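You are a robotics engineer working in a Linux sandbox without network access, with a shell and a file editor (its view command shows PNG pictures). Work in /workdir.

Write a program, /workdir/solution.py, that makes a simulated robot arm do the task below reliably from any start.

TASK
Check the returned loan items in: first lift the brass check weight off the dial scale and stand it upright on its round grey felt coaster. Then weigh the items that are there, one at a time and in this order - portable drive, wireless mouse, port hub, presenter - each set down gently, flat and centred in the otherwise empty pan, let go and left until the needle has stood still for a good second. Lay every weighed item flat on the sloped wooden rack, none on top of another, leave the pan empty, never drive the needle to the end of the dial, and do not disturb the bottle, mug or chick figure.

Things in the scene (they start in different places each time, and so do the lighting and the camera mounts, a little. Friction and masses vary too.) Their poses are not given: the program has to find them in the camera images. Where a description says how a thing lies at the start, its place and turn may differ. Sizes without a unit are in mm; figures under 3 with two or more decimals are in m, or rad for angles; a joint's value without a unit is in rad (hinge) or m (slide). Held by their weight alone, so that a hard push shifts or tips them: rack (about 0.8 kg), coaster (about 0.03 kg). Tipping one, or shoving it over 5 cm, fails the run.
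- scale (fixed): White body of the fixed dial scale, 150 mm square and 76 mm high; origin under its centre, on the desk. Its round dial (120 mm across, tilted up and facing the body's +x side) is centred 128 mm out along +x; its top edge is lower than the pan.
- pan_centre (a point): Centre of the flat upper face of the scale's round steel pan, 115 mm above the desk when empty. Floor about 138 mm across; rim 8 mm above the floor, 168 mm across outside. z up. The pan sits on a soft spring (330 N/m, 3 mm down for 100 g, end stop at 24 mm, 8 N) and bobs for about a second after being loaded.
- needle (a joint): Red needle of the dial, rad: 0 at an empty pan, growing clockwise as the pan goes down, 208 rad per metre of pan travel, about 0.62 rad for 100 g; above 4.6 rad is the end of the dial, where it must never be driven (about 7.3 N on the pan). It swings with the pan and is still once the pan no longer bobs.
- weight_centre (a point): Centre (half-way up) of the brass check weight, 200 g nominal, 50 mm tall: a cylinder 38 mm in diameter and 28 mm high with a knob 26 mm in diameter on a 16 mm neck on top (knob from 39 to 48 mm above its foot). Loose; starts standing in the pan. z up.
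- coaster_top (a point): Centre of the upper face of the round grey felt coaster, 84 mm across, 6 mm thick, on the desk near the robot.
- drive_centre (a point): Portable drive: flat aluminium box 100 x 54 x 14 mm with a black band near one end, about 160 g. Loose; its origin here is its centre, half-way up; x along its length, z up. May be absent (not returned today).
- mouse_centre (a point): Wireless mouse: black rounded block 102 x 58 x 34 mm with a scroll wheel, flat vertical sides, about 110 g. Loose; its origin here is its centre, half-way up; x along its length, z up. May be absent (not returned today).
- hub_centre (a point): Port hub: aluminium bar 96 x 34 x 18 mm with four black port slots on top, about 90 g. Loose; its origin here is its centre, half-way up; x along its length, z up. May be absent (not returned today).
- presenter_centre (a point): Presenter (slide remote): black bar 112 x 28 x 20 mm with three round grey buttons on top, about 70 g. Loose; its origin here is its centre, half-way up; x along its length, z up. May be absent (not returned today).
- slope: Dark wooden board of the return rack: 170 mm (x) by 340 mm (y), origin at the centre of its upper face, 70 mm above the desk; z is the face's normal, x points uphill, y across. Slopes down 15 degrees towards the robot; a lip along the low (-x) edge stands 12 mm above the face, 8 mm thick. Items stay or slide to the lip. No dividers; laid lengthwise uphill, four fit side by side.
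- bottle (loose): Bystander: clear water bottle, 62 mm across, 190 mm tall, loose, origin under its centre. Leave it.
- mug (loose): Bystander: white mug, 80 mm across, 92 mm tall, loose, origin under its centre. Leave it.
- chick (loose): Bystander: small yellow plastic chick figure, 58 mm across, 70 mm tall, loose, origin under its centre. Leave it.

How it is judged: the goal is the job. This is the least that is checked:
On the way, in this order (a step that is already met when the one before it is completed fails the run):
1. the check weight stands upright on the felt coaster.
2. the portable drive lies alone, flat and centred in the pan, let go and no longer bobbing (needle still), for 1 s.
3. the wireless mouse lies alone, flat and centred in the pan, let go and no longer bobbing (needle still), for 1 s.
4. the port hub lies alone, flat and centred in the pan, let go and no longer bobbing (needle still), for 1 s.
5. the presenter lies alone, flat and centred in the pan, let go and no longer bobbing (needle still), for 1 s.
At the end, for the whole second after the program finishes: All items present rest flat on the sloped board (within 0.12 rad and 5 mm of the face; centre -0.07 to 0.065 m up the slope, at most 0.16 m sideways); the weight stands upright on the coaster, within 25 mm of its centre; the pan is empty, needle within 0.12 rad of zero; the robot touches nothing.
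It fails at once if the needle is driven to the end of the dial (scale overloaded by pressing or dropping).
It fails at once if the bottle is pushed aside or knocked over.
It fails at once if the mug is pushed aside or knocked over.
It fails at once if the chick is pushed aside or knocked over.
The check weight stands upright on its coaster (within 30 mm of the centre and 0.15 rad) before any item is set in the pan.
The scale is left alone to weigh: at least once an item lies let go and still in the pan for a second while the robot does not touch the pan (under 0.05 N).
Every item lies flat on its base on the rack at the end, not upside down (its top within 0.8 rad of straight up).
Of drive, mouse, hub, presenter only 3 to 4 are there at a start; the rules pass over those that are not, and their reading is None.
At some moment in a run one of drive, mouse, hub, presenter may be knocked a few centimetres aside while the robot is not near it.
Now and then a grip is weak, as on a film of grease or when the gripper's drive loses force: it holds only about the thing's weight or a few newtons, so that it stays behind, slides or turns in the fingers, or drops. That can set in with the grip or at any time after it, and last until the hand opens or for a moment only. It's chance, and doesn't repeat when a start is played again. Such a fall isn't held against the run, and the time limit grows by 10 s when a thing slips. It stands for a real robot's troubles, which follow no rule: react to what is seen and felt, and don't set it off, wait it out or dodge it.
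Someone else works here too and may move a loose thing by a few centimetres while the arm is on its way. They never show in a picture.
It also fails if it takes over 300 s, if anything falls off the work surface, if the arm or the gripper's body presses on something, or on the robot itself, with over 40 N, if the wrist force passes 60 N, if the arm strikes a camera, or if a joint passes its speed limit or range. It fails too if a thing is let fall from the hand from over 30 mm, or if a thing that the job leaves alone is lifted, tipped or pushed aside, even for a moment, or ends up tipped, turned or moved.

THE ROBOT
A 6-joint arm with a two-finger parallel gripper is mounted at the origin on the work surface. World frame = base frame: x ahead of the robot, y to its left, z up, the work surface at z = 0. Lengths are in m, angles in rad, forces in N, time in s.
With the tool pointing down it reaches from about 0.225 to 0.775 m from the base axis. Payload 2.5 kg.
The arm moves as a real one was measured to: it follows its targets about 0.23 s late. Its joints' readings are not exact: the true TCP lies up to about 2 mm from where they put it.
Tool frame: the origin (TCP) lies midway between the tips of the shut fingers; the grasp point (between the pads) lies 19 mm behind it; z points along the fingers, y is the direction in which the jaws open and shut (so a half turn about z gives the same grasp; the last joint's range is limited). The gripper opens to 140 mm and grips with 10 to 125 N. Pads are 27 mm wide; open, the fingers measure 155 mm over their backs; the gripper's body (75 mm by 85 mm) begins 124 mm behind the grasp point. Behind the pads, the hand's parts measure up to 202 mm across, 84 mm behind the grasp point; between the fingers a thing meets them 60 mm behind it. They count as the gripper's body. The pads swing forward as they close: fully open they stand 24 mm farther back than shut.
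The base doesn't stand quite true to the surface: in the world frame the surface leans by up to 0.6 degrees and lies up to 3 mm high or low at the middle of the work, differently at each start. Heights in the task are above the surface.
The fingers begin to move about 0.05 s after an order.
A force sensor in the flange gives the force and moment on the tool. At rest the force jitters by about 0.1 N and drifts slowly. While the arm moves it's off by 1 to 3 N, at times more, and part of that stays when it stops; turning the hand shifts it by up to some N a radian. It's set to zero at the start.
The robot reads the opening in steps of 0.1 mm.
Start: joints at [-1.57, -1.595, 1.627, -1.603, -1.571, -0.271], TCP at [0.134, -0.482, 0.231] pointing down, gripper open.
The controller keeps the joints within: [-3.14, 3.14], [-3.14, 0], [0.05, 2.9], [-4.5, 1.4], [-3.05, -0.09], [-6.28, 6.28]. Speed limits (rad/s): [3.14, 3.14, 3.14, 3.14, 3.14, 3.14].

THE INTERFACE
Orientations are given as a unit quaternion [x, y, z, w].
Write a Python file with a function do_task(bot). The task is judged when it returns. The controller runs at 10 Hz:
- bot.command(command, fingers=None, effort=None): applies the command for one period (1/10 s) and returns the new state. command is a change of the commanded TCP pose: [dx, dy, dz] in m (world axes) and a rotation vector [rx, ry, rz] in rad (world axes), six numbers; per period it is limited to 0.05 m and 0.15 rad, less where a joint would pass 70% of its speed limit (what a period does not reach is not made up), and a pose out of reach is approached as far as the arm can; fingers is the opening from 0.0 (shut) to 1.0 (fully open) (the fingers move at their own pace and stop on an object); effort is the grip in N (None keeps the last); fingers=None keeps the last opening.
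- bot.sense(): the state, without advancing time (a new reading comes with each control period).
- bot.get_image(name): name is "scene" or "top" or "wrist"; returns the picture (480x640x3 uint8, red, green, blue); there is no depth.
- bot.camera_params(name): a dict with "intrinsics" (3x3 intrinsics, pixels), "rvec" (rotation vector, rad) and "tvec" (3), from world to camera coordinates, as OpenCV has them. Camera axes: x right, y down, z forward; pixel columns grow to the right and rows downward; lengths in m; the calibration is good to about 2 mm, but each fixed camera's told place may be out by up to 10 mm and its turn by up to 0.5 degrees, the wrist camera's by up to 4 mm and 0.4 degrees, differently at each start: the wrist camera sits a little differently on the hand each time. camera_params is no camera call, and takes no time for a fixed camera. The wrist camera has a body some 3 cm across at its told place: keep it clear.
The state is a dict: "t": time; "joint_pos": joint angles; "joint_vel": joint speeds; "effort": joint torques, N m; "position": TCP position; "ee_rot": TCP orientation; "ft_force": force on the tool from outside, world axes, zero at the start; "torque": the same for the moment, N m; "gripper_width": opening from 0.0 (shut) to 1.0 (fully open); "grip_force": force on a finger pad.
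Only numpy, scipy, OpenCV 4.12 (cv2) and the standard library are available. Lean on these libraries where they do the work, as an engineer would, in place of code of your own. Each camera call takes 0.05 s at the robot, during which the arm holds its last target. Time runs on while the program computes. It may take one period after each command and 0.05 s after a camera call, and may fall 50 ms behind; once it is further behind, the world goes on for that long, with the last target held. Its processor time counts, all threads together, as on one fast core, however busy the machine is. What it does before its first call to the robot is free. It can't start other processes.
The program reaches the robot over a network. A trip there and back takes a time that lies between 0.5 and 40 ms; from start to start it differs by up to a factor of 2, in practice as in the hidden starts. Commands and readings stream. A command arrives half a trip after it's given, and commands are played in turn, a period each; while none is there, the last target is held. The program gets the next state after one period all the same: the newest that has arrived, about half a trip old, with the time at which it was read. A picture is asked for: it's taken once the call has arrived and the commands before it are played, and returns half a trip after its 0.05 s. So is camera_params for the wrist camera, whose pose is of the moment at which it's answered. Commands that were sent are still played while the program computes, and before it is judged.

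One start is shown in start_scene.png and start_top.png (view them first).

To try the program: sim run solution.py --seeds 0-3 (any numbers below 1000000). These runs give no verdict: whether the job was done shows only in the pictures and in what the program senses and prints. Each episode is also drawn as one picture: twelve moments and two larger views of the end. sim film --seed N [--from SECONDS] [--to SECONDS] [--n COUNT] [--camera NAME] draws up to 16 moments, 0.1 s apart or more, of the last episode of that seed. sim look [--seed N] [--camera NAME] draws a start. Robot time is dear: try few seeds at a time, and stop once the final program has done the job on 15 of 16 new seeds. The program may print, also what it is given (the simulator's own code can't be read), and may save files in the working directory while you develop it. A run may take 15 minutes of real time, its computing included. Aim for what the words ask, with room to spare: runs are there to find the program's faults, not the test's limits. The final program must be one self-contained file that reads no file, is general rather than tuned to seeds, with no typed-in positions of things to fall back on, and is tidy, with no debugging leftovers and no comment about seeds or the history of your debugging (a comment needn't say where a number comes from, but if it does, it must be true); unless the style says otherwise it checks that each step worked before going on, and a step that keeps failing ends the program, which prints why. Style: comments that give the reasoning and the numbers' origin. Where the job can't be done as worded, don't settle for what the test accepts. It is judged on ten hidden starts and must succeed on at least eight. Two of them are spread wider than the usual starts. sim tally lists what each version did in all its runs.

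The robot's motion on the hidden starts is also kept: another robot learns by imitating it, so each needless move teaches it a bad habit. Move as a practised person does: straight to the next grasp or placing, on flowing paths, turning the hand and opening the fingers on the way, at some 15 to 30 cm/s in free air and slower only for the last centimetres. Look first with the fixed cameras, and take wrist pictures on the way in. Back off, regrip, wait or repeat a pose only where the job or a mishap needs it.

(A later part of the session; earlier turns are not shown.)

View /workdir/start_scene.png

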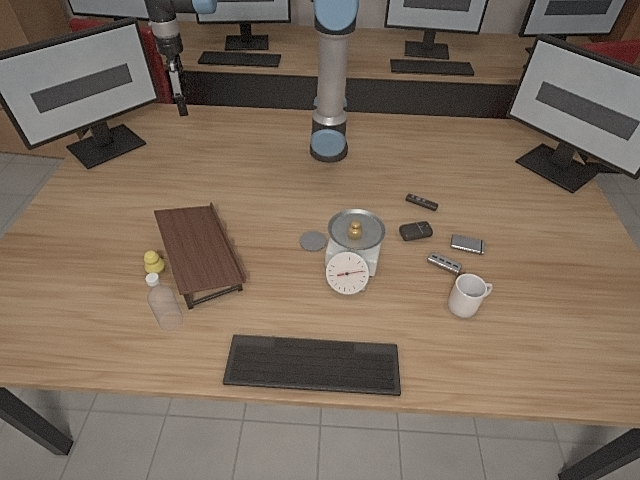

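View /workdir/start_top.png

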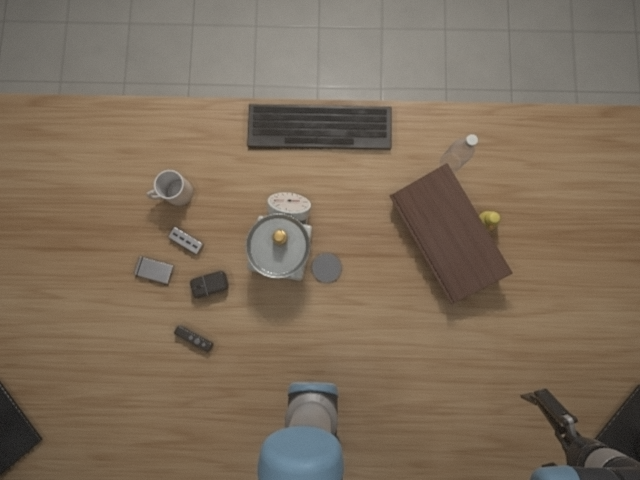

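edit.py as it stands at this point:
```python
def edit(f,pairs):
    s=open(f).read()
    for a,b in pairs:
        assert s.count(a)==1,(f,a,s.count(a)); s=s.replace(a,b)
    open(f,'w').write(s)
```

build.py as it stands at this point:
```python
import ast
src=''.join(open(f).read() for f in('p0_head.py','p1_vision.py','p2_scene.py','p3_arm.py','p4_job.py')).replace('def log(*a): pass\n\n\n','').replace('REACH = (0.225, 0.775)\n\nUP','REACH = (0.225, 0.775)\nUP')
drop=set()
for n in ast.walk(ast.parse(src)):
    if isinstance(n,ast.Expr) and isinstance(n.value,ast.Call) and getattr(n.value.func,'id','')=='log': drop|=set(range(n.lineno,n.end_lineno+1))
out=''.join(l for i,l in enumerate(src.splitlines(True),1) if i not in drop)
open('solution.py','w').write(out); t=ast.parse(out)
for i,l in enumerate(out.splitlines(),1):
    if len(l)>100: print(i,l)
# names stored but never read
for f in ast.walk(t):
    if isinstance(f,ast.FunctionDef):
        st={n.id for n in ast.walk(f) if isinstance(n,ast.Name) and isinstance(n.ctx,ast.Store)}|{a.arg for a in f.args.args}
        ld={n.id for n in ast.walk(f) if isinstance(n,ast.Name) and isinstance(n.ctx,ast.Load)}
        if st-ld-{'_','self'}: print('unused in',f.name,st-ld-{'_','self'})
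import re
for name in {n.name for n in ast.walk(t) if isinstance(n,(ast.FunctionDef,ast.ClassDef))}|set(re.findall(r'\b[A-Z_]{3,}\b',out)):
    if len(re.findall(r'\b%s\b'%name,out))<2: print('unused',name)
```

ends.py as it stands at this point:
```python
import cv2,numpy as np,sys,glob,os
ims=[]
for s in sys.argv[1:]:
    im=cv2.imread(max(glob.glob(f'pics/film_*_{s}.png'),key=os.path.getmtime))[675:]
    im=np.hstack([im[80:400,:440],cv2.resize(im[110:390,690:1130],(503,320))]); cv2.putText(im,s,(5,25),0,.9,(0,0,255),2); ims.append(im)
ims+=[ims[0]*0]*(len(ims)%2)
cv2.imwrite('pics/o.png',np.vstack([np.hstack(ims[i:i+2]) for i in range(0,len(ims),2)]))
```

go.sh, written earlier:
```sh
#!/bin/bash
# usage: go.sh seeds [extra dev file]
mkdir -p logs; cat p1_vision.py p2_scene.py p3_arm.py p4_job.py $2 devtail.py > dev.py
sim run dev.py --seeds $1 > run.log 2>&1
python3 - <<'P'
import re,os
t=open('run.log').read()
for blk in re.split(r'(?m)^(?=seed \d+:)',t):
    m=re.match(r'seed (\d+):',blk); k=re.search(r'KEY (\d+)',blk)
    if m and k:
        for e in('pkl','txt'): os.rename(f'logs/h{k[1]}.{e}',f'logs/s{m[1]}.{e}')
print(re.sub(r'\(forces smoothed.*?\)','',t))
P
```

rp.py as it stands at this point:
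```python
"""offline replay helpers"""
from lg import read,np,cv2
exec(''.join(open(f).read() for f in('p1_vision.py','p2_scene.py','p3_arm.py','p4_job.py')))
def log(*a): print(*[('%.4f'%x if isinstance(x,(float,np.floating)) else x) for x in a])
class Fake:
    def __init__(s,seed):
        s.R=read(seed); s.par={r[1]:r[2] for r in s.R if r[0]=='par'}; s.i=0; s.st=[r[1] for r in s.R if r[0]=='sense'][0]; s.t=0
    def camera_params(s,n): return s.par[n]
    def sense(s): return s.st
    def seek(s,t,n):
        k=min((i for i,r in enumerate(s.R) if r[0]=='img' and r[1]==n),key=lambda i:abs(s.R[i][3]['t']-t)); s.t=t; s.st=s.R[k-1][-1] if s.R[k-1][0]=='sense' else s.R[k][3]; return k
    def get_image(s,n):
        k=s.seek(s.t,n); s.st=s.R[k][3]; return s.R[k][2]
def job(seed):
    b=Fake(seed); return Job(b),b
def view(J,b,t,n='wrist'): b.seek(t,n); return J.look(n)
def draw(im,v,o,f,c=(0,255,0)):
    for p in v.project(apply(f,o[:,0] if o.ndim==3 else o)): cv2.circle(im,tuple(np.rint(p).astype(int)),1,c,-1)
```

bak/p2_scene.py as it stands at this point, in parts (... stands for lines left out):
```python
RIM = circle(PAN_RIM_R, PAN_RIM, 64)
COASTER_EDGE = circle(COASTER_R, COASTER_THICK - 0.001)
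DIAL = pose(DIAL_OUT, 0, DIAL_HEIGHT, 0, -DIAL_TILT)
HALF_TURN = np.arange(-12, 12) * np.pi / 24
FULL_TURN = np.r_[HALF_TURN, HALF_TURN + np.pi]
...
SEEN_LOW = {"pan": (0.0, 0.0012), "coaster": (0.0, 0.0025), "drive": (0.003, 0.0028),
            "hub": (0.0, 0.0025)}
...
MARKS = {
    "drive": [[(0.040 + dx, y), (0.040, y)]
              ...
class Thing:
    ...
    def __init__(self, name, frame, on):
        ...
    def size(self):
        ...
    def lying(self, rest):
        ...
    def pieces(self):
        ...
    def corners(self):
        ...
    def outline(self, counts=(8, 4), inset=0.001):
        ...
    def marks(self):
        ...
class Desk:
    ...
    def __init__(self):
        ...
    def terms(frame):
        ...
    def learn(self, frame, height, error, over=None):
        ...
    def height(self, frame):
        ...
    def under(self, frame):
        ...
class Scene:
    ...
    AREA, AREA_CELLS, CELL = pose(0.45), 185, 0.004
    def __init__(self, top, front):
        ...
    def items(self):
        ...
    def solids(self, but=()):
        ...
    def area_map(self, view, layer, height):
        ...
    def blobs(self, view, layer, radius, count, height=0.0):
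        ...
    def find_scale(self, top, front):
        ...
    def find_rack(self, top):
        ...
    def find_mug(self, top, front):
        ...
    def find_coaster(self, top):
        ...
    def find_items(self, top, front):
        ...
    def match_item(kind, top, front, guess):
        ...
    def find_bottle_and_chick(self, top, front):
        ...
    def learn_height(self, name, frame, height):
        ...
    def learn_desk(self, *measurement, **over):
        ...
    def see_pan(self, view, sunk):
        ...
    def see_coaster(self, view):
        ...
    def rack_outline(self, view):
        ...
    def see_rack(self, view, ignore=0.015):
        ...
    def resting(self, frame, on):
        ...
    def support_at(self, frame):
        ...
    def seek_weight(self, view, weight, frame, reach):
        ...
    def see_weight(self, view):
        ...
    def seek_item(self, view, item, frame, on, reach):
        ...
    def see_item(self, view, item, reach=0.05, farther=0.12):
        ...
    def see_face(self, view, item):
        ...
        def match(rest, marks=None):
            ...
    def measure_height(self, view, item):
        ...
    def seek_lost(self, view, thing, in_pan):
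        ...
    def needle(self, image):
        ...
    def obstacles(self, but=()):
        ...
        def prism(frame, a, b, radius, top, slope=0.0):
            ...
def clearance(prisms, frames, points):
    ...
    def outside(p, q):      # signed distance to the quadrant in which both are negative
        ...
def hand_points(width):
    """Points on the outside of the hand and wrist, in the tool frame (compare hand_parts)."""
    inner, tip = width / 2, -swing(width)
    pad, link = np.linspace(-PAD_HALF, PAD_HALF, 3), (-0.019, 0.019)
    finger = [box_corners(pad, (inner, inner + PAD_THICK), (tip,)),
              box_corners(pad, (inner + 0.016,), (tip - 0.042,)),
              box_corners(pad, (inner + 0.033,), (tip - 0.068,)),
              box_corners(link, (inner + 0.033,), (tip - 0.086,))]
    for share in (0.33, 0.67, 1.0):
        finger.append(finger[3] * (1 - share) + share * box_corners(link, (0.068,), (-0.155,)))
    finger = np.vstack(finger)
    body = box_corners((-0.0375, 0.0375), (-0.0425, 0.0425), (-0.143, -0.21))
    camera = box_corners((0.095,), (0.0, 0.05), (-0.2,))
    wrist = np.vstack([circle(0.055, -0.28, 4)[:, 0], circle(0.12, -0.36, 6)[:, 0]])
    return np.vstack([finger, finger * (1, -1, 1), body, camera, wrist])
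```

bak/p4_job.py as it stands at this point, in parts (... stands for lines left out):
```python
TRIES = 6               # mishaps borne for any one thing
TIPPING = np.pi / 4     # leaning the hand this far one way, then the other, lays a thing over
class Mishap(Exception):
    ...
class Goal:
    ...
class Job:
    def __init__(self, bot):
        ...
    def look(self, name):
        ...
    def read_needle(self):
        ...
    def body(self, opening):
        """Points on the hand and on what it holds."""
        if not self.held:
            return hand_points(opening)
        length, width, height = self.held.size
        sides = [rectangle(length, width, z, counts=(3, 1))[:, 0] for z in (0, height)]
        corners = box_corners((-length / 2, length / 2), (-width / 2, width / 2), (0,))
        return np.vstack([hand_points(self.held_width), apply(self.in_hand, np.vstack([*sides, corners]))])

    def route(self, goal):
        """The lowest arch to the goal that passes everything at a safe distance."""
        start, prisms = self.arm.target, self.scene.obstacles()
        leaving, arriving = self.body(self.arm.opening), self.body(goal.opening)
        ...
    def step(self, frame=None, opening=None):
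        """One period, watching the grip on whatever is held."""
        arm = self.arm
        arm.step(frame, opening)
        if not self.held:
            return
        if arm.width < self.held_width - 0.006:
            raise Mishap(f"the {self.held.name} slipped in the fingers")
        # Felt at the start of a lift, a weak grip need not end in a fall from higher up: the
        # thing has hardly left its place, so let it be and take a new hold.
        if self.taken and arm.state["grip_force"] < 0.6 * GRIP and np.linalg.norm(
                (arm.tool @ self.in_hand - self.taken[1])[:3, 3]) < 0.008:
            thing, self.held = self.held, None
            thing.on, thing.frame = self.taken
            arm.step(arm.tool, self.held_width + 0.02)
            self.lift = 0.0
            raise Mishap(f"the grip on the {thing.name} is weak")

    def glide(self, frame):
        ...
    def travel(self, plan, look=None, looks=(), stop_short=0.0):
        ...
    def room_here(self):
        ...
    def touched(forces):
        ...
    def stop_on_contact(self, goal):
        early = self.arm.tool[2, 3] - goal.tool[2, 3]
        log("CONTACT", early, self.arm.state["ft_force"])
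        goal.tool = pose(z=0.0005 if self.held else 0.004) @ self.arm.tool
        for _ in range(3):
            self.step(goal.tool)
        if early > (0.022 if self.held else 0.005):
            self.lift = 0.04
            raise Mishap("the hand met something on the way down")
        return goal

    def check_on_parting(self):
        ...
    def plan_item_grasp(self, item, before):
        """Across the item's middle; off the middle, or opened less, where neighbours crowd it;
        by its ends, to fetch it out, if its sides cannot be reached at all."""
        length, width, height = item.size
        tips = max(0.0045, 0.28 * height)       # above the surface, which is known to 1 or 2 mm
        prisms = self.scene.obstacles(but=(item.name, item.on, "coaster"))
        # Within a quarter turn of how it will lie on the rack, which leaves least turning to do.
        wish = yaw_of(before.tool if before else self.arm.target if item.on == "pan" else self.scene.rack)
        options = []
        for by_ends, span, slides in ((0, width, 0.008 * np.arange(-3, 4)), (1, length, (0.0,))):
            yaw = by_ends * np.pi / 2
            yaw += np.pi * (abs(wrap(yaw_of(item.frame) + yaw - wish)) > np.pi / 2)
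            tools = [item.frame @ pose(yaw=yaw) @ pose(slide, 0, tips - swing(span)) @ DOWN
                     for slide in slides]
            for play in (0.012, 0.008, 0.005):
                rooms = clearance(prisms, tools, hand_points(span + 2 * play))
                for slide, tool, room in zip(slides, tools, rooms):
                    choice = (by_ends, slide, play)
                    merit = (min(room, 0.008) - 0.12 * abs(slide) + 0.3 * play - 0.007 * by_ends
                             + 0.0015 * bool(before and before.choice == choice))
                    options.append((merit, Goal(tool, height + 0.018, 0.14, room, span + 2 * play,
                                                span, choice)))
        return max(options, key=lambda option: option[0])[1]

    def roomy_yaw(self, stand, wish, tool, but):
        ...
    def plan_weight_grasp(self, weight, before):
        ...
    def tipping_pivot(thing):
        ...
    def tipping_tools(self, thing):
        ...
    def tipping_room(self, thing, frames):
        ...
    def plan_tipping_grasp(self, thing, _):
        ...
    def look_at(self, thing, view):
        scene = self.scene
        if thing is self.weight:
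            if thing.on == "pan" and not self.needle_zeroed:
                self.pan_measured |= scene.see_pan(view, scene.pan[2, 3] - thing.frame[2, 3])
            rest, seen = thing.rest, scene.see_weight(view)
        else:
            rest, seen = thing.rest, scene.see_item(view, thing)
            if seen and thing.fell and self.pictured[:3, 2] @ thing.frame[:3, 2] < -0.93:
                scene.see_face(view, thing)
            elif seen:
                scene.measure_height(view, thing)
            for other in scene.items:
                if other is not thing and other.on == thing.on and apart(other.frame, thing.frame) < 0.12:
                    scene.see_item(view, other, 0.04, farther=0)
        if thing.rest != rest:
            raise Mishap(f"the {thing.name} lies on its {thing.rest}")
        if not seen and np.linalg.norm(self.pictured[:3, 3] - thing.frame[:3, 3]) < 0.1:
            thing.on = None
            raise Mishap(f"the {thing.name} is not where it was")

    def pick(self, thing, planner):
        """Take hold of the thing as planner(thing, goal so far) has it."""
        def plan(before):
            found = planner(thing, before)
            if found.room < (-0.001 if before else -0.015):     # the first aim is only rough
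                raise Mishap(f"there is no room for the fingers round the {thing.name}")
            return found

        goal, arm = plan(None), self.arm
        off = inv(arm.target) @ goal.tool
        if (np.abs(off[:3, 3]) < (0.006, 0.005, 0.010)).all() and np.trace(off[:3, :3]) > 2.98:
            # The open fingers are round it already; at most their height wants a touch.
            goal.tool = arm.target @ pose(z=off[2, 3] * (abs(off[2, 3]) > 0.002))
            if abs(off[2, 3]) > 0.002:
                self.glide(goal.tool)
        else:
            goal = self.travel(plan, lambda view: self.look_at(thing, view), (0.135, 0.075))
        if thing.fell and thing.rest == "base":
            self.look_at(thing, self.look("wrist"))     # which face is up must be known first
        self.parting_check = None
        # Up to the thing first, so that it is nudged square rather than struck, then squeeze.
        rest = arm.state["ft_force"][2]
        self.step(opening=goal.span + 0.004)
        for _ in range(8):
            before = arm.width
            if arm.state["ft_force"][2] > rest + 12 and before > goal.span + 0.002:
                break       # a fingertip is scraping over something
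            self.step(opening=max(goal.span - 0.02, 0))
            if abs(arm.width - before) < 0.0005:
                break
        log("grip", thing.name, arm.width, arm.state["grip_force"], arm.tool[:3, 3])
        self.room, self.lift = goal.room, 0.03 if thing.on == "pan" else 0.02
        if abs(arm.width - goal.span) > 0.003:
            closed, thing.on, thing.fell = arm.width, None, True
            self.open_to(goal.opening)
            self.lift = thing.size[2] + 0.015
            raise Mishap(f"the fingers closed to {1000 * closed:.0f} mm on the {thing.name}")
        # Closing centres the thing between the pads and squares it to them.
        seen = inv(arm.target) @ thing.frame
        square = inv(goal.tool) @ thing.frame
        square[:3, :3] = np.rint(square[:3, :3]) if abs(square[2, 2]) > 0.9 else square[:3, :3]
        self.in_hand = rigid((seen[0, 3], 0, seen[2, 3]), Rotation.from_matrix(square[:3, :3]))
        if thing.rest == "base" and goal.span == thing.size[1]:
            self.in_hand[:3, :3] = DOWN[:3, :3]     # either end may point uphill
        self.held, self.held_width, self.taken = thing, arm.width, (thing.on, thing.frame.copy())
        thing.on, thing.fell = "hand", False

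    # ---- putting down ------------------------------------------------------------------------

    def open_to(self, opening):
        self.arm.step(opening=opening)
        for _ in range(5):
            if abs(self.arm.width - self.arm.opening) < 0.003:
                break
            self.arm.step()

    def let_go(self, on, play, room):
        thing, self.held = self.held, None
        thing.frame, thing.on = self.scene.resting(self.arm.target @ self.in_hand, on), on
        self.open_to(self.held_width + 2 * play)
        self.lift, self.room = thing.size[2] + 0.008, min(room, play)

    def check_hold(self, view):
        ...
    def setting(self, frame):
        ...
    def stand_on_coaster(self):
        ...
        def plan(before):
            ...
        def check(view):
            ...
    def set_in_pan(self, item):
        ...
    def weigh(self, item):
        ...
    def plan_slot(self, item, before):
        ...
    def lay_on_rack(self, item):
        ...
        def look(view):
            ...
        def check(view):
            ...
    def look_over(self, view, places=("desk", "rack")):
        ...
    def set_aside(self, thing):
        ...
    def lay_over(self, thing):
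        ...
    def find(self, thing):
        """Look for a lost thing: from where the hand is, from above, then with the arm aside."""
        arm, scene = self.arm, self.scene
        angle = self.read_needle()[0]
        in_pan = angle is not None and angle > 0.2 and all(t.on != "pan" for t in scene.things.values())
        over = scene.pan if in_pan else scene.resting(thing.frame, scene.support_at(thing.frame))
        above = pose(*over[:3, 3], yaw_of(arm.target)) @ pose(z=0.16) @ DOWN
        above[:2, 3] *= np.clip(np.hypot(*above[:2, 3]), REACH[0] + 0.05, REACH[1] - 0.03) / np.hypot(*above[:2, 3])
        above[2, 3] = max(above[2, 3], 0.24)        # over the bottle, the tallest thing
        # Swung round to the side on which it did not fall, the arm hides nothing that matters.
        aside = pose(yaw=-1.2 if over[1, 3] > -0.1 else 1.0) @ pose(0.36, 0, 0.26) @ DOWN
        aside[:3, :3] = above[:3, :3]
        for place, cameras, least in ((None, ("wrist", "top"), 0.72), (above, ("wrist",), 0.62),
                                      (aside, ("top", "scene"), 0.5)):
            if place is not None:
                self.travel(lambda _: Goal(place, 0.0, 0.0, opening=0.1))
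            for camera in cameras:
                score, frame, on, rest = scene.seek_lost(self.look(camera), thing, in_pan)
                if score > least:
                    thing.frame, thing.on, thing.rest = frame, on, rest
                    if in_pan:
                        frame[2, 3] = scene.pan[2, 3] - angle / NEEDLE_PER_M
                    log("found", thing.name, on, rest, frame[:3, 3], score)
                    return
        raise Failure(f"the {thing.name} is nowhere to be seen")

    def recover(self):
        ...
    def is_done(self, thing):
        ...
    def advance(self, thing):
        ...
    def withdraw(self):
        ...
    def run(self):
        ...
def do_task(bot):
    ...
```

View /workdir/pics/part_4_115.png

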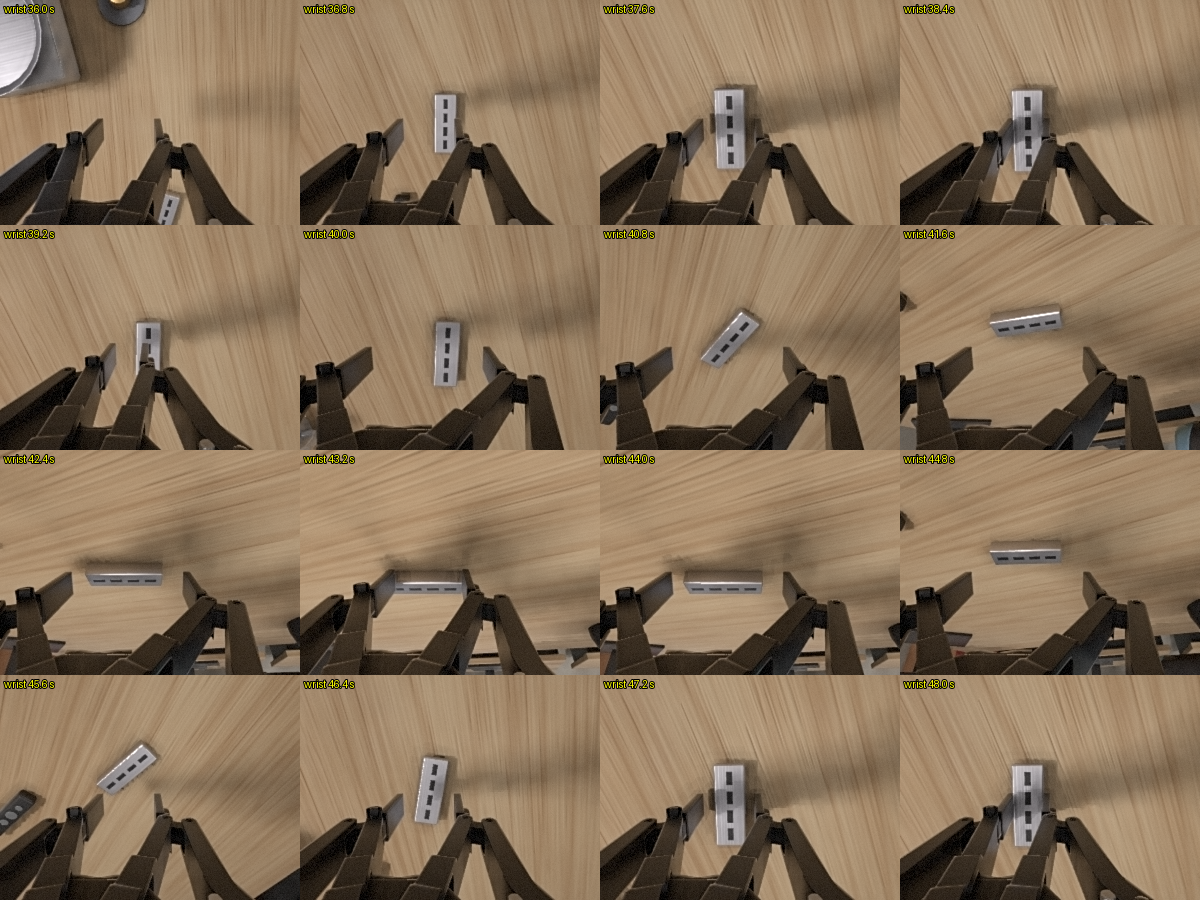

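```bash
cd /workdir && python3 - <<'E'
from edit import edit
edit('p2_scene.py',[('''    for share in (0.33, 0.67, 1.0):
        finger.append(finger[3] * (1 - share) + share * box_corners(link, (0.068,), (-0.155,)))
''','''    for share in (0.33, 0.67, 1.0):
        finger.append(finger[3] * (1 - share) + share * box_corners(link, (0.068,), (-0.155,)))
    finger.append(box_corners(link, (inner / 2 + 0.008,), (tip / 2 - 0.117,)))      # inner link
''')])
edit('p4_job.py',[
('''        for by_ends, span, slides in ((0, width, 0.008 * np.arange(-3, 4)), (1, length, (0.0,))):
''','''        for by_ends, span, slides in ((0, width, 0.008 * np.arange(-4, 5)),
                                      (1, length, width / 6 * np.arange(-3, 4))):
'''),
('''        by its ends, to fetch it out, if its sides cannot be reached at all."""''','''        by its ends if its sides cannot be reached at all."""'''),
('''        thing.on, thing.fell = "hand", False
''','''        thing.on, thing.fell = "hand", False
        if self.taken[0] == "desk" and thing.rest == "base":
            self.draw_clear()

    def draw_clear(self):
        """A thing that was knocked under the pan's rim, the dial or the rack is slid out first."""
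        scene, start = self.scene, self.arm.target
        overhangs = scene.obstacles(but=(*scene.things, "coaster"), margin=0.0)
        if clearance(overhangs, start, self.load())[0] > 0.003:
            return
        shifts = [(r * np.cos(angle), r * np.sin(angle)) for r in (0.012, 0.024, 0.036)
                  for angle in FULL_TURN[::3]]
        tools = [pose(*shift, 0.002) @ start for shift in shifts]
        rooms = clearance(scene.obstacles(but=("coaster",)), tools, self.body(self.held_width))
        best = np.argmax(np.minimum(rooms, 0.008) - 0.05 * np.linalg.norm(shifts, axis=1))
        self.glide(tools[best])
        self.room = rooms[best]
'''.replace(', margin=0.0','')),
('''        if not self.held:
            return hand_points(opening)
        held = self.held.corners()
        if self.held is not self.weight:
            held = np.vstack([held, rectangle(*self.held.size[:2], counts=(3, 1))[:, 0]])
        return np.vstack([hand_points(self.held_width), apply(self.in_hand, held)])
''','''        if not self.held:
            return hand_points(opening)
        return np.vstack([hand_points(self.held_width), self.load()])

    def load(self):
        """Points on the held thing, in the tool frame."""
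        points = self.held.corners()
        if self.held is not self.weight:
            points = np.vstack([points, rectangle(*self.held.size[:2], counts=(3, 1))[:, 0]])
        return apply(self.in_hand, points)
'''),
('''            thing.on = None
            raise Mishap(f"the {thing.name} is not where it was")''','''            thing.on, thing.fell = None, True
            raise Mishap(f"the {thing.name} is not where it was")'''),
('''                if score > least:
''','''                # Half hidden by a finger, an item on its base can look like one on its side.
                if score > least and (rest == "base" or place is not None):
'''),
('''                self.lift = 0.0
                self.open_to(min(''','''                if self.taken and separation(thing.frame, self.taken[1]) < 0.05:
                    # It stayed behind. Only the tall weight can have toppled in doing so.
                    (thing.on, thing.frame), thing.fell = self.taken, thing is self.weight
                self.lift = 0.0
                self.open_to(min('''),
])
E
python3 knock.py; python3 dry.py | grep -E "FAIL|\*" | cut -c1-170; ./go.sh 118 | head -14; grep -v needle logs/s118.txt | awk '$1>22 && $1<42' | cut -c1-150
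```

```text
1248 room<-1mm 0.0008 <1mm 0.0008 <3 0.0008 by ends 0.035 slide>24 0.018 under 0.019
(28, 'hub', -5, (1, np.float64(-0.017), 0.008), [0.029999999329447746, 0.03999999910593033, 0.019999999552965164, 0.11299999803304672])
6 w0.91 44/251 c22/178 | d53/148 r67/172 y99 | m227/149 r12/177 y17 | h9/152 *(0,0,5) r12/176 y-55 | p146/144 r12/178 y-112
7 w0.84 44/252 c47/178 | d30/129 r67/171 y99 | m25/149 r13/177 y17 | h164/152 r13/176 y-55 | p8/143 *(0,-8,12) r12/178 y-112
19 w0.82 45/252 c22/182 | d10/129 *(0,-8,12) r60/171 y99 | m81/147 r12/177 y17 | h51/152 r12/176 y-55 | p197/143 r12/178 y-112
40 w0.83 44/252 c23/178 | m31/147 *(1,0,12) r136/179 y57 | h94/151 r13/179 y-15 | p8/143 *(0,0,8) r12/181 y-72
48 w0.79 45/253 c100/175 | d50/140 r66/176 y99 | m46/143 r12/181 y17 | h5/155 *(1,0,12) r12/180 y-55 | p18/143 r12/182 y-112
54 w0.95 44/251 c22/182 | d64/131 r66/173 y69 | m106/143 r12/178 y-13 | p11/153 *(0,32,12) r12/179 y-82
55 w0.76 45/252 c58/178 | d72/149 r59/173 y99 | m13/143 *(0,8,12) r12/180 y17 | h60/154 r12/178 y-55 | p171/143 r13/180 y-112
60 w0.80 45/252 c21/178 | d32/139 r57/172 y99 | m15/142 r12/178 y17 | h13/152 *(0,-24,12) r13/175 y-55 | p158/141 r13/179 y-112
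68 w0.72 45/251 c21/178 | d13/124 *(1,0,12) r80/176 y99 | m111/143 r12/179 y17 | h71/152 r12/178 y-55 | p44/144 r12/180 y-112
seed 118: ran (74.57 s, 0.68 s of it while the program computed)
  peaks : {'wrist_N': 3.16, 'joint_speed': 0.4}; upsets: ['coaster was moved 15 mm at 4.1 s', 'mouse knocked at 25.1 s']
  printed:
    KEY 17590034
    drive: 154 g
    the drive slipped in the fingers
    mouse: 98 g
    hub: 78 g
    presenter: 91 g
    All items are weighed and on the rack.
seed 118 drawn, picture: /workdir/pics/film_123_118.png
1 run

 22.11 aim 0.1482 [0. 0. 0.] 0.0000 0.0599 0.0990
 22.47 hold drive [(0.69, 0, np.float64(0.0))]
 22.47 rack  [-0.0017 -0.0017] 0.0162 0.5010 0.6798
 22.47 aim 0.0773 [-0.0035  0.0018  0.    ] 0.0162 0.0631 0.0990
 23.73 see mouse desk fixed [ 0.     -0.0004] 0.0041 0.9751 1.0000
 23.73 see hub desk fixed [-0.0031  0.0014] 0.0000 0.9780 1.0000
 23.73 see presenter desk fixed [-0.0005 -0.0005] -0.0042 0.8962 1.0000
 23.73 route 0.0220 0.0620 0.1600 0.0640
 24.40 see drive rack  [-0.0087  0.0018] -0.0198 0.8639 0.9167
 26.57 see mouse desk  [ 0.0255 -0.0399] 0.0945 0.9590 1.0000
 26.57 aim 0.1107 [ 0.0061 -0.0246 -0.0083] -1.4763 0.0106 (1, np.float64(-0.029), 0.012)
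 26.57 route 0.0000 0.0000 0.0805 0.0520
 28.02 see mouse desk  [ 0.0009 -0.0012] -0.0017 0.9620 1.0000
 28.02 aim 0.0651 [-0.0002 -0.0016 -0.    ] -0.0017 0.0089 (1, np.float64(-0.029), 0.012)
 29.62 grip mouse 0.1015 11.6955 [0.6854 0.1794 0.0002]
 30.32 route 0.0920 0.1800 0.0700 0.0370
 33.17 touch mouse -0.0002
 33.98 see mouse pan  [-0.0001 -0.0005] 0.0117 0.8689 1.0000
 34.20 rack fixed [-0.0007  0.0018] -0.0092 0.7881 0.9087
 34.20 see drive rack fixed [-0.0037 -0.0023] 0.0221 0.9994 1.0000
 34.20 see hub desk fixed [-0.0048  0.0016] 0.0022 0.6390 0.5417
 34.20 see presenter desk fixed [-0.0005 -0.0005] -0.0062 0.8960 1.0000
 35.68 weigh mouse [0.6334 0.6148 0.6081 0.6078 0.6045 0.6045 0.6026 0.6032 0.6039 0.6023 0.6039 0.6039 0.6025 0.6047]
 35.68 PRINT mouse: 98 g
 35.68 route 0.0420 0.0820 0.0731 0.0520
 37.34 see mouse pan  [ 0.0001 -0.0008] 0.0018 0.9100 0.8750
 37.34 aim 0.1092 [0.0005 0.0007 0.    ] 0.0018 0.0494 (0, np.float64(0.0), 0.012)
 37.61 see mouse pan  [-0.0006  0.0001] 0.0044 0.9450 0.9583
 37.61 aim 0.0703 [ 0.0004 -0.0005  0.    ] 0.0044 0.0494 (0, np.float64(0.0), 0.012)
 39.21 grip mouse 0.0574 14.6086 [0.5909 0.0455 0.1201]
 39.21 route 0.0300 0.0700 0.0700 0.0250
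 41.08 see drive rack  [ 0.0008 -0.0021] 0.0196 0.9792 0.9583
 41.08 aim 0.1571 [0. 0. 0.] 0.0000 0.0106 0.0188
 41.43 hold mouse [(0.59, 0, np.float64(0.0))]
 41.43 rack  [0.0001 0.0004] -0.0030 0.7238 0.5888
 41.43 see drive rack  [-0.0008  0.0017] 0.0021 0.5079 0.4583
 41.43 aim 0.0826 [0.0005 0.0001 0.    ] -0.0030 0.0123 0.0188
```

```bash
cd /workdir && python3 build.py; md5sum solution.py; sim run solution.py --seeds 122-129 2>&1 | sed 's/(forces smoothed[^)]*)//' | grep -v drawn | tee final4.log; python3 ends.py $(seq 122 129)
```

View /workdir/pics/o.png

```text
unused CC_STAT_AREA
unused MORPH_ELLIPSE
unused TCP
unused do_task
f9b50a735a8b82a933579b48861dac05  solution.py
seed 122: ran (68.71 s, 1.0 s of it while the program computed)
  peaks : {'wrist_N': 3.48, 'joint_speed': 0.36}; upsets: ['coaster was moved 25 mm at 4.3 s', 'presenter knocked at 41.3 s']
  printed:
    drive: 132 g
    mouse: 104 g
    hub: 95 g
    presenter: 66 g
    All items are weighed and on the rack.
seed 123: ran (67.84 s, 1.17 s of it while the program computed)
  peaks : {'wrist_N': 2.98, 'joint_speed': 0.43}; upsets: ['coaster was moved 18 mm at 4.2 s']
  printed:
    drive: 167 g
    mouse: 98 g
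    hub: 85 g
    presenter: 57 g
    All items are weighed and on the rack.
seed 124: ran (53.48 s, 0.73 s of it while the program computed)
  peaks : {'wrist_N': 24.69, 'joint_speed': 0.27}; upsets: ['hub knocked at 27.3 s']
  printed:
    drive: 195 g
    mouse: 91 g
    hub: 82 g
    All items are weighed and on the rack.
seed 125: ran (66.97 s, 1.65 s of it while the program computed)
  peaks : {'wrist_N': 3.65, 'joint_speed': 0.24}; upsets: ['coaster was moved 32 mm at 6.5 s']
  printed:
    drive: 174 g
    mouse: 120 g
    hub: 75 g
    presenter: 90 g
    All items are weighed and on the rack.
seed 126: ran (70.02 s, 1.12 s of it while the program computed)
  peaks : {'wrist_N': 9.95, 'joint_speed': 0.36}; upsets: ['coaster was moved 18 mm at 6.6 s', 'drive knocked at 25.3 s']
  printed:
    drive: 170 g
    mouse: 93 g
    hub: 102 g
    presenter: 58 g
    All items are weighed and on the rack.
seed 127: ran (53.33 s, 0.81 s of it while the program computed)
  peaks : {'wrist_N': 4.1, 'joint_speed': 0.47}; upsets: ['hub knocked at 31.7 s']
  printed:
    drive: 166 g
    mouse: 118 g
    hub: 93 g
    All items are weighed and on the rack.
seed 128: ran (53.2 s, 0.72 s of it while the program computed)
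  peaks : {'wrist_N': 2.84, 'joint_speed': 0.27}
  printed:
    mouse: 125 g
    the grip on the hub is weak
    hub: 100 g
    presenter: 66 g
    All items are weighed and on the rack.
seed 129: ran (51.96 s, 0.83 s of it while the program computed)
  peaks : {'wrist_N': 2.86, 'joint_speed': 0.31}
  printed:
    drive: 146 g
    mouse: 132 g
    presenter: 68 g
    All items are weighed and on the rack.
8 run
```

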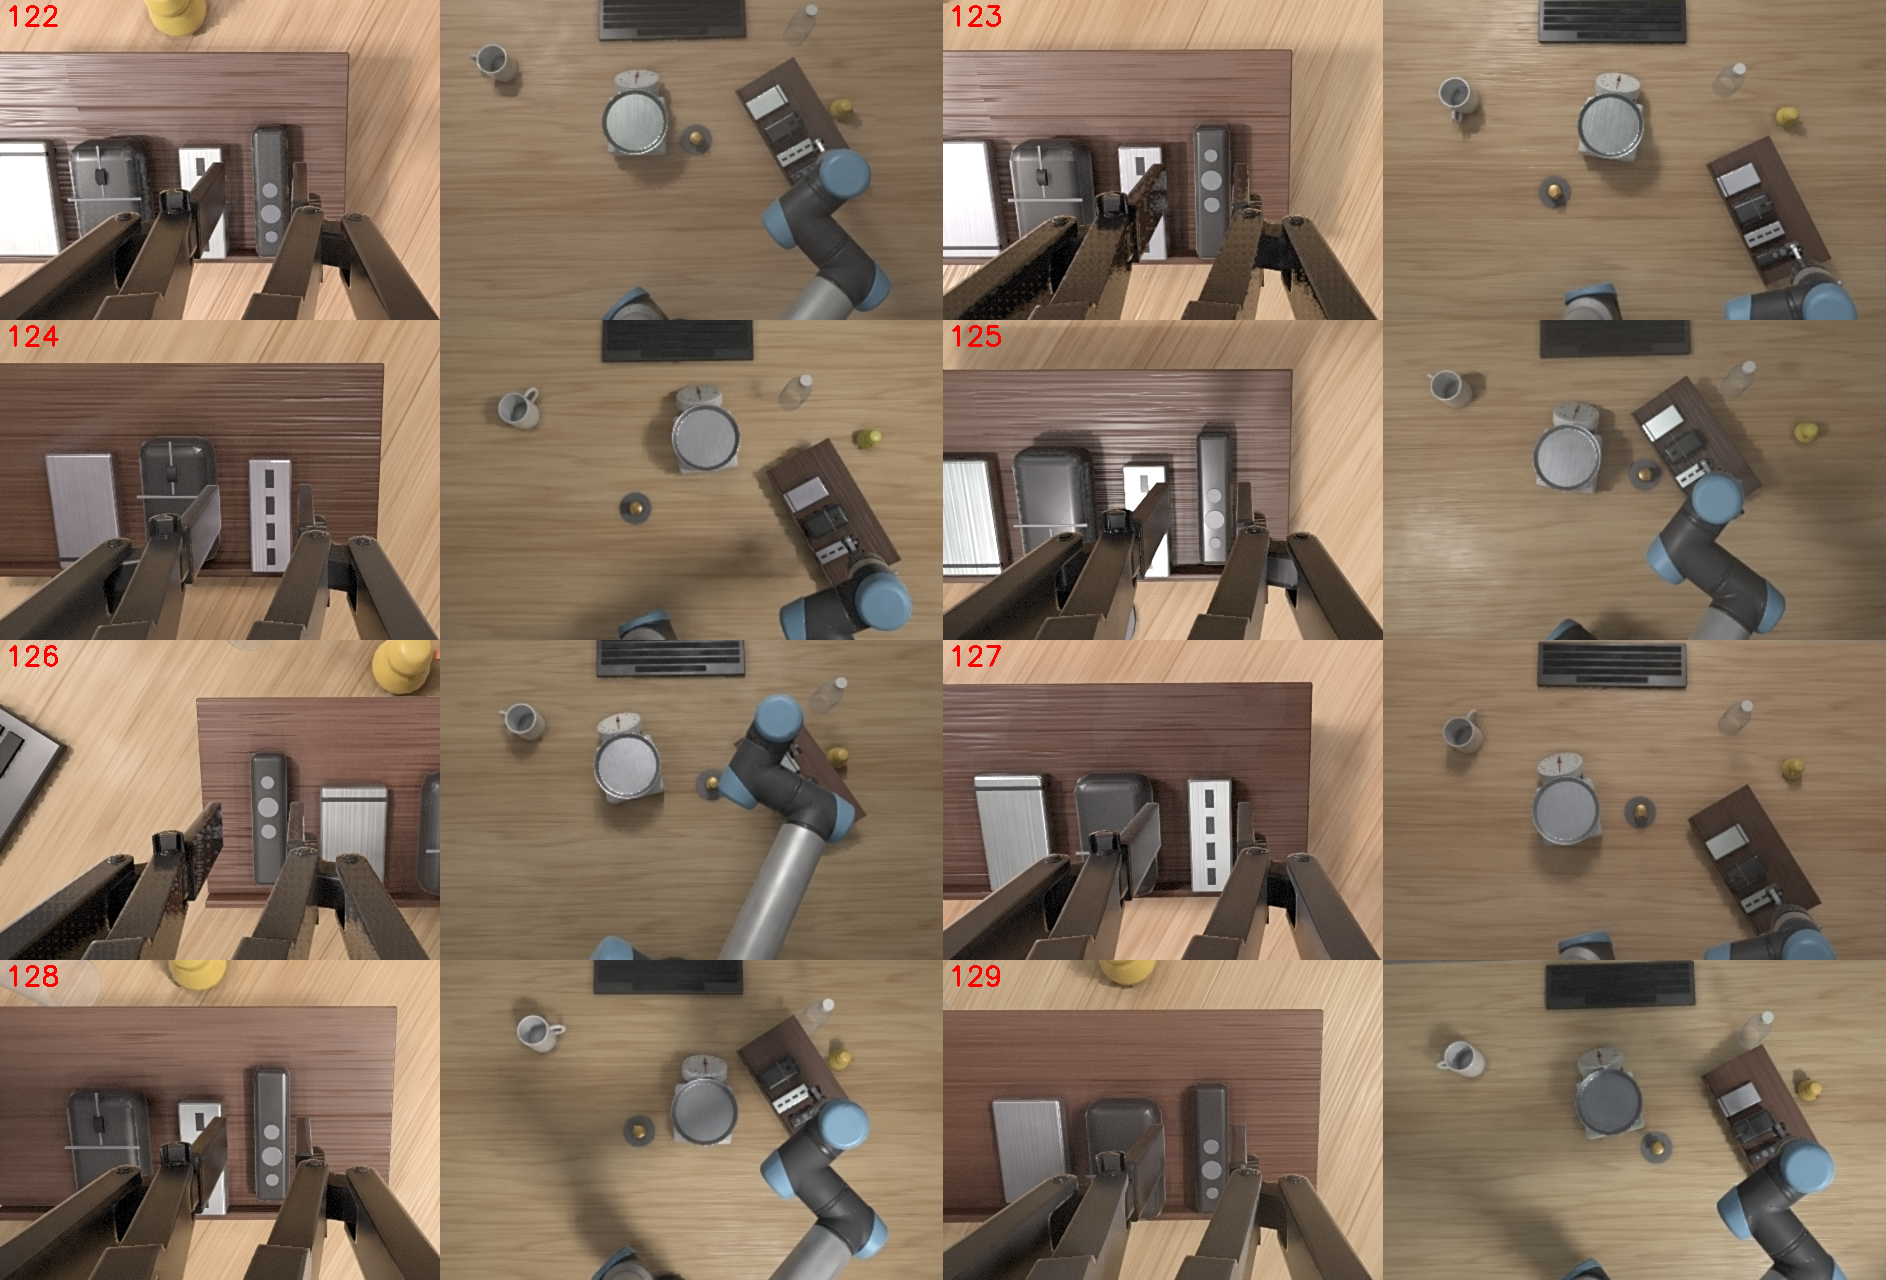

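```bash
cd /workdir && sim film --seed 126 --from 60 --to 70 --n 4 --camera scene; cp $(ls -t pics/part_*_126.png | head -1) pics/o1.png; sim run solution.py --seeds 130-137 2>&1 | sed 's/(forces smoothed[^)]*)//' | grep -v drawn | tee final5.log; python3 ends.py $(seq 130 137); sim tally | tail -6; md5sum solution.py
```

View /workdir/pics/o.png

View /workdir/pics/o1.png

```text
picture: /workdir/pics/part_5_126.png
seed 130: ran (53.77 s, 0.87 s of it while the program computed)
  peaks : {'wrist_N': 34.0, 'joint_speed': 0.47}; upsets: ['coaster was moved 34 mm at 2.5 s', 'drive knocked at 43.8 s']
  printed:
    drive: 140 g
    mouse: 107 g
    the grip on the hub is weak
    hub: 82 g
    All items are weighed and on the rack.
seed 131: ran (51.93 s, 1.09 s of it while the program computed)
  peaks : {'wrist_N': 30.56, 'joint_speed': 0.43}
  printed:
    drive: 173 g
    hub: 92 g
    presenter: 73 g
    All items are weighed and on the rack.
seed 132: ran (52.66 s, 0.91 s of it while the program computed)
  peaks : {'wrist_N': 2.99, 'joint_speed': 0.41}
  printed:
    drive: 160 g
    mouse: 98 g
    presenter: 63 g
    All items are weighed and on the rack.
seed 133: ran (67.24 s, 1.07 s of it while the program computed)
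  peaks : {'wrist_N': 4.16, 'joint_speed': 0.24}; upsets: ['coaster was moved 21 mm at 4.0 s']
  printed:
    drive: 127 g
    mouse: 105 g
    hub: 96 g
    presenter: 58 g
    All items are weighed and on the rack.
seed 134: ran (59.03 s, 0.71 s of it while the program computed)
  peaks : {'wrist_N': 2.95, 'joint_speed': 0.48}; upsets: ['coaster was moved 31 mm at 3.9 s', 'hub knocked at 10.1 s']
  printed:
    mouse: 105 g
    the hub slipped in the fingers
    hub: 107 g
    the grip on the hub is weak
    presenter: 89 g
    All items are weighed and on the rack.
seed 135: ran (52.46 s, 1.15 s of it while the program computed)
  peaks : {'wrist_N': 2.84, 'joint_speed': 0.5}; upsets: ['mouse knocked at 44.7 s']
  printed:
    drive: 130 g
    mouse: 118 g
    hub: 104 g
    All items are weighed and on the rack.
seed 136: ran (51.38 s, 0.74 s of it while the program computed)
  peaks : {'wrist_N': 23.35, 'joint_speed': 0.42}; upsets: ['coaster was moved 29 mm at 3.9 s']
  printed:
    drive: 200 g
    mouse: 124 g
    presenter: 73 g
    All items are weighed and on the rack.
seed 137: ran (53.88 s, 1.13 s of it while the program computed)
  peaks : {'wrist_N': 7.45, 'joint_speed': 0.44}; upsets: ['coaster was moved 26 mm at 3.5 s']
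  printed:
    drive: 139 g
    mouse: 94 g
    the grip on the mouse is weak
    presenter: 70 g
    All items are weighed and on the rack.
8 run
version 20, solution.py: 8 runs, on seeds 106-113; peak wrist force 5 N, highest fall 2 mm, largest shift of a thing to be left alone 0 mm
version 21, dev.py: 1 runs, on seeds 106; peak wrist force 1 N, highest fall 0 mm, largest shift of a thing to be left alone 0 mm
version 22, dev.py: 1 runs, on seeds 106; peak wrist force 3 N, highest fall 2 mm, largest shift of a thing to be left alone 0 mm
version 23, solution.py: 8 runs, on seeds 114-121; peak wrist force 23 N, highest fall 0 mm, largest shift of a thing to be left alone 0 mm
version 24, dev.py: 1 runs, on seeds 118; peak wrist force 3 N, highest fall 1 mm, largest shift of a thing to be left alone 0 mm
version 25, solution.py as it stands: 16 runs, on seeds 122-137; peak wrist force 34 N, highest fall 1 mm, largest shift of a thing to be left alone 0 mm
f9b50a735a8b82a933579b48861dac05  solution.py
```

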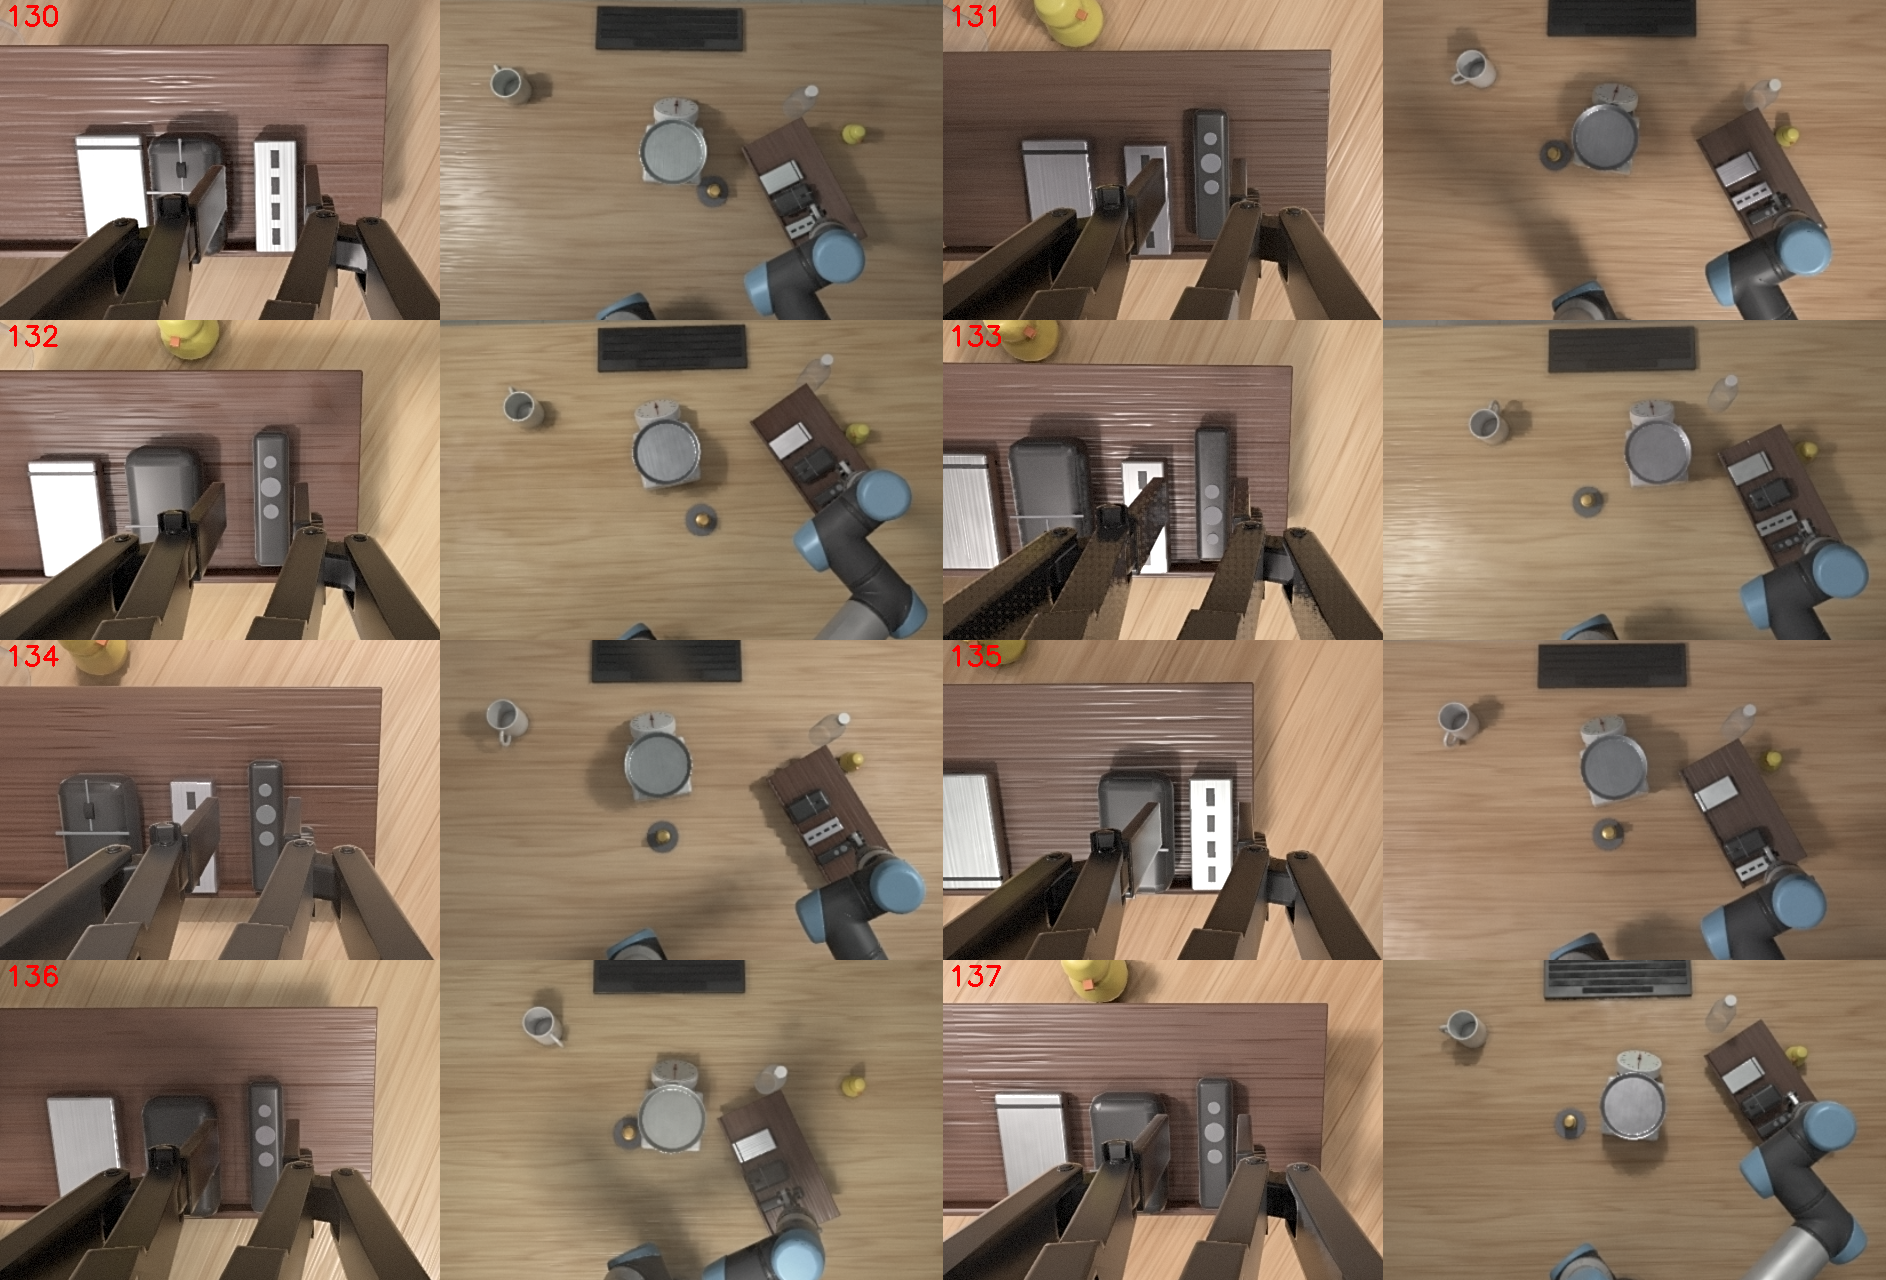

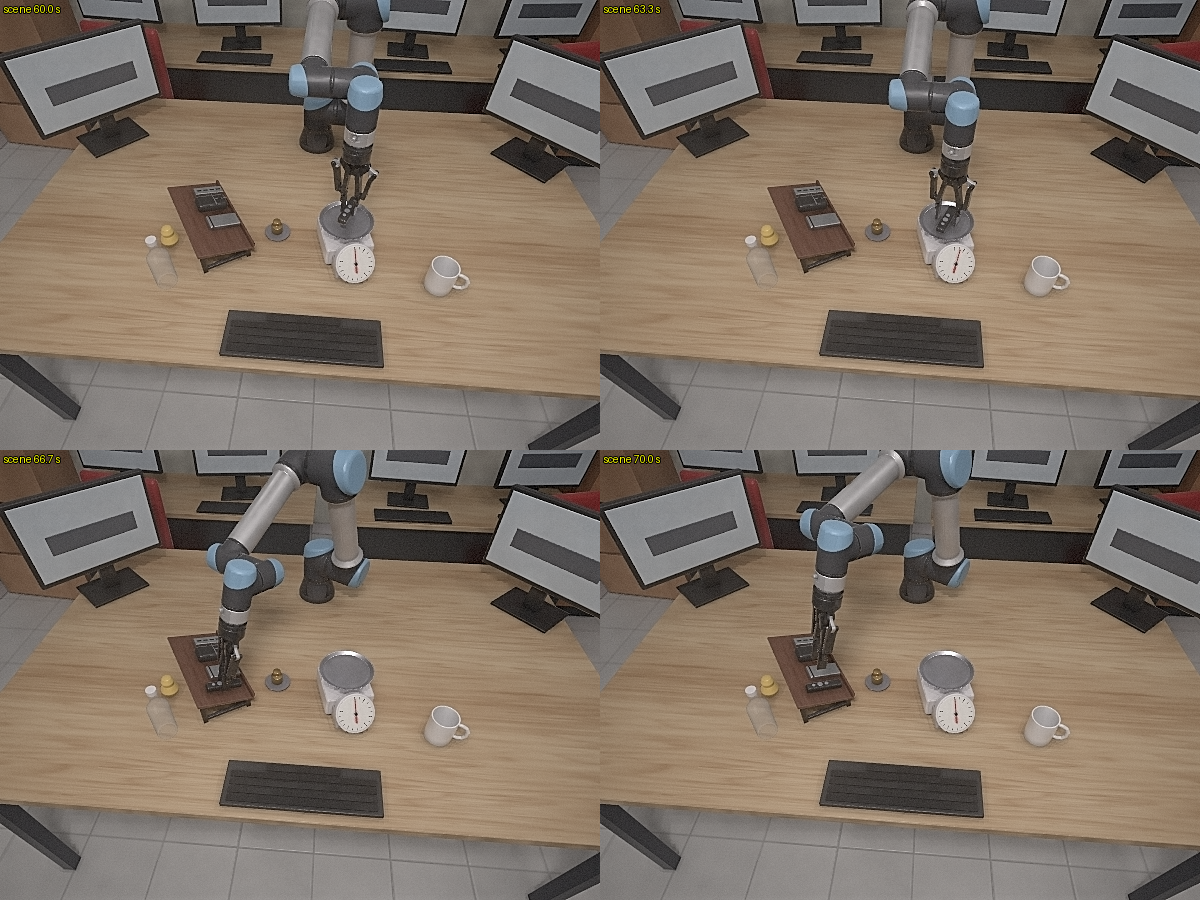

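```bash
cd /workdir && grep -nE "\blog\(|seed|open\(|TODO|pickle" solution.py; grep -n "^import\|^from" solution.py; cat final4.log final5.log | grep -cE "knocked"; cat final4.log final5.log | grep -c "coaster was moved"; cat final4.log final5.log | grep -cE "weak|slipped"; sim tally | grep -E "solution|fall [0-9]{2,}"
```

```text
275:        return cv2.merge([np.log(self.light + 20), 0.7 * self.warmth])
15:import collections
16:import copy
17:import itertools
18:from dataclasses import dataclass
19:from functools import cached_property
20:from operator import itemgetter
22:import cv2
23:import numpy as np
24:from scipy import ndimage, optimize
25:from scipy.spatial.transform import Rotation, Slerp
7
9
5
version 15, dev.py: 1 runs, on seeds 47; peak wrist force 13 N, highest fall 20 mm, largest shift of a thing to be left alone 0 mm
version 16, dev.py: 2 runs, on seeds 43,47; peak wrist force 5 N, highest fall 81 mm, largest shift of a thing to be left alone 0 mm
version 18, solution.py: 6 runs, on seeds 100-105; peak wrist force 4 N, highest fall 1 mm, largest shift of a thing to be left alone 0 mm
version 20, solution.py: 8 runs, on seeds 106-113; peak wrist force 5 N, highest fall 2 mm, largest shift of a thing to be left alone 0 mm
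version 23, solution.py: 8 runs, on seeds 114-121; peak wrist force 23 N, highest fall 0 mm, largest shift of a thing to be left alone 0 mm
version 25, solution.py as it stands: 16 runs, on seeds 122-137; peak wrist force 34 N, highest fall 1 mm, largest shift of a thing to be left alone 0 mm
```

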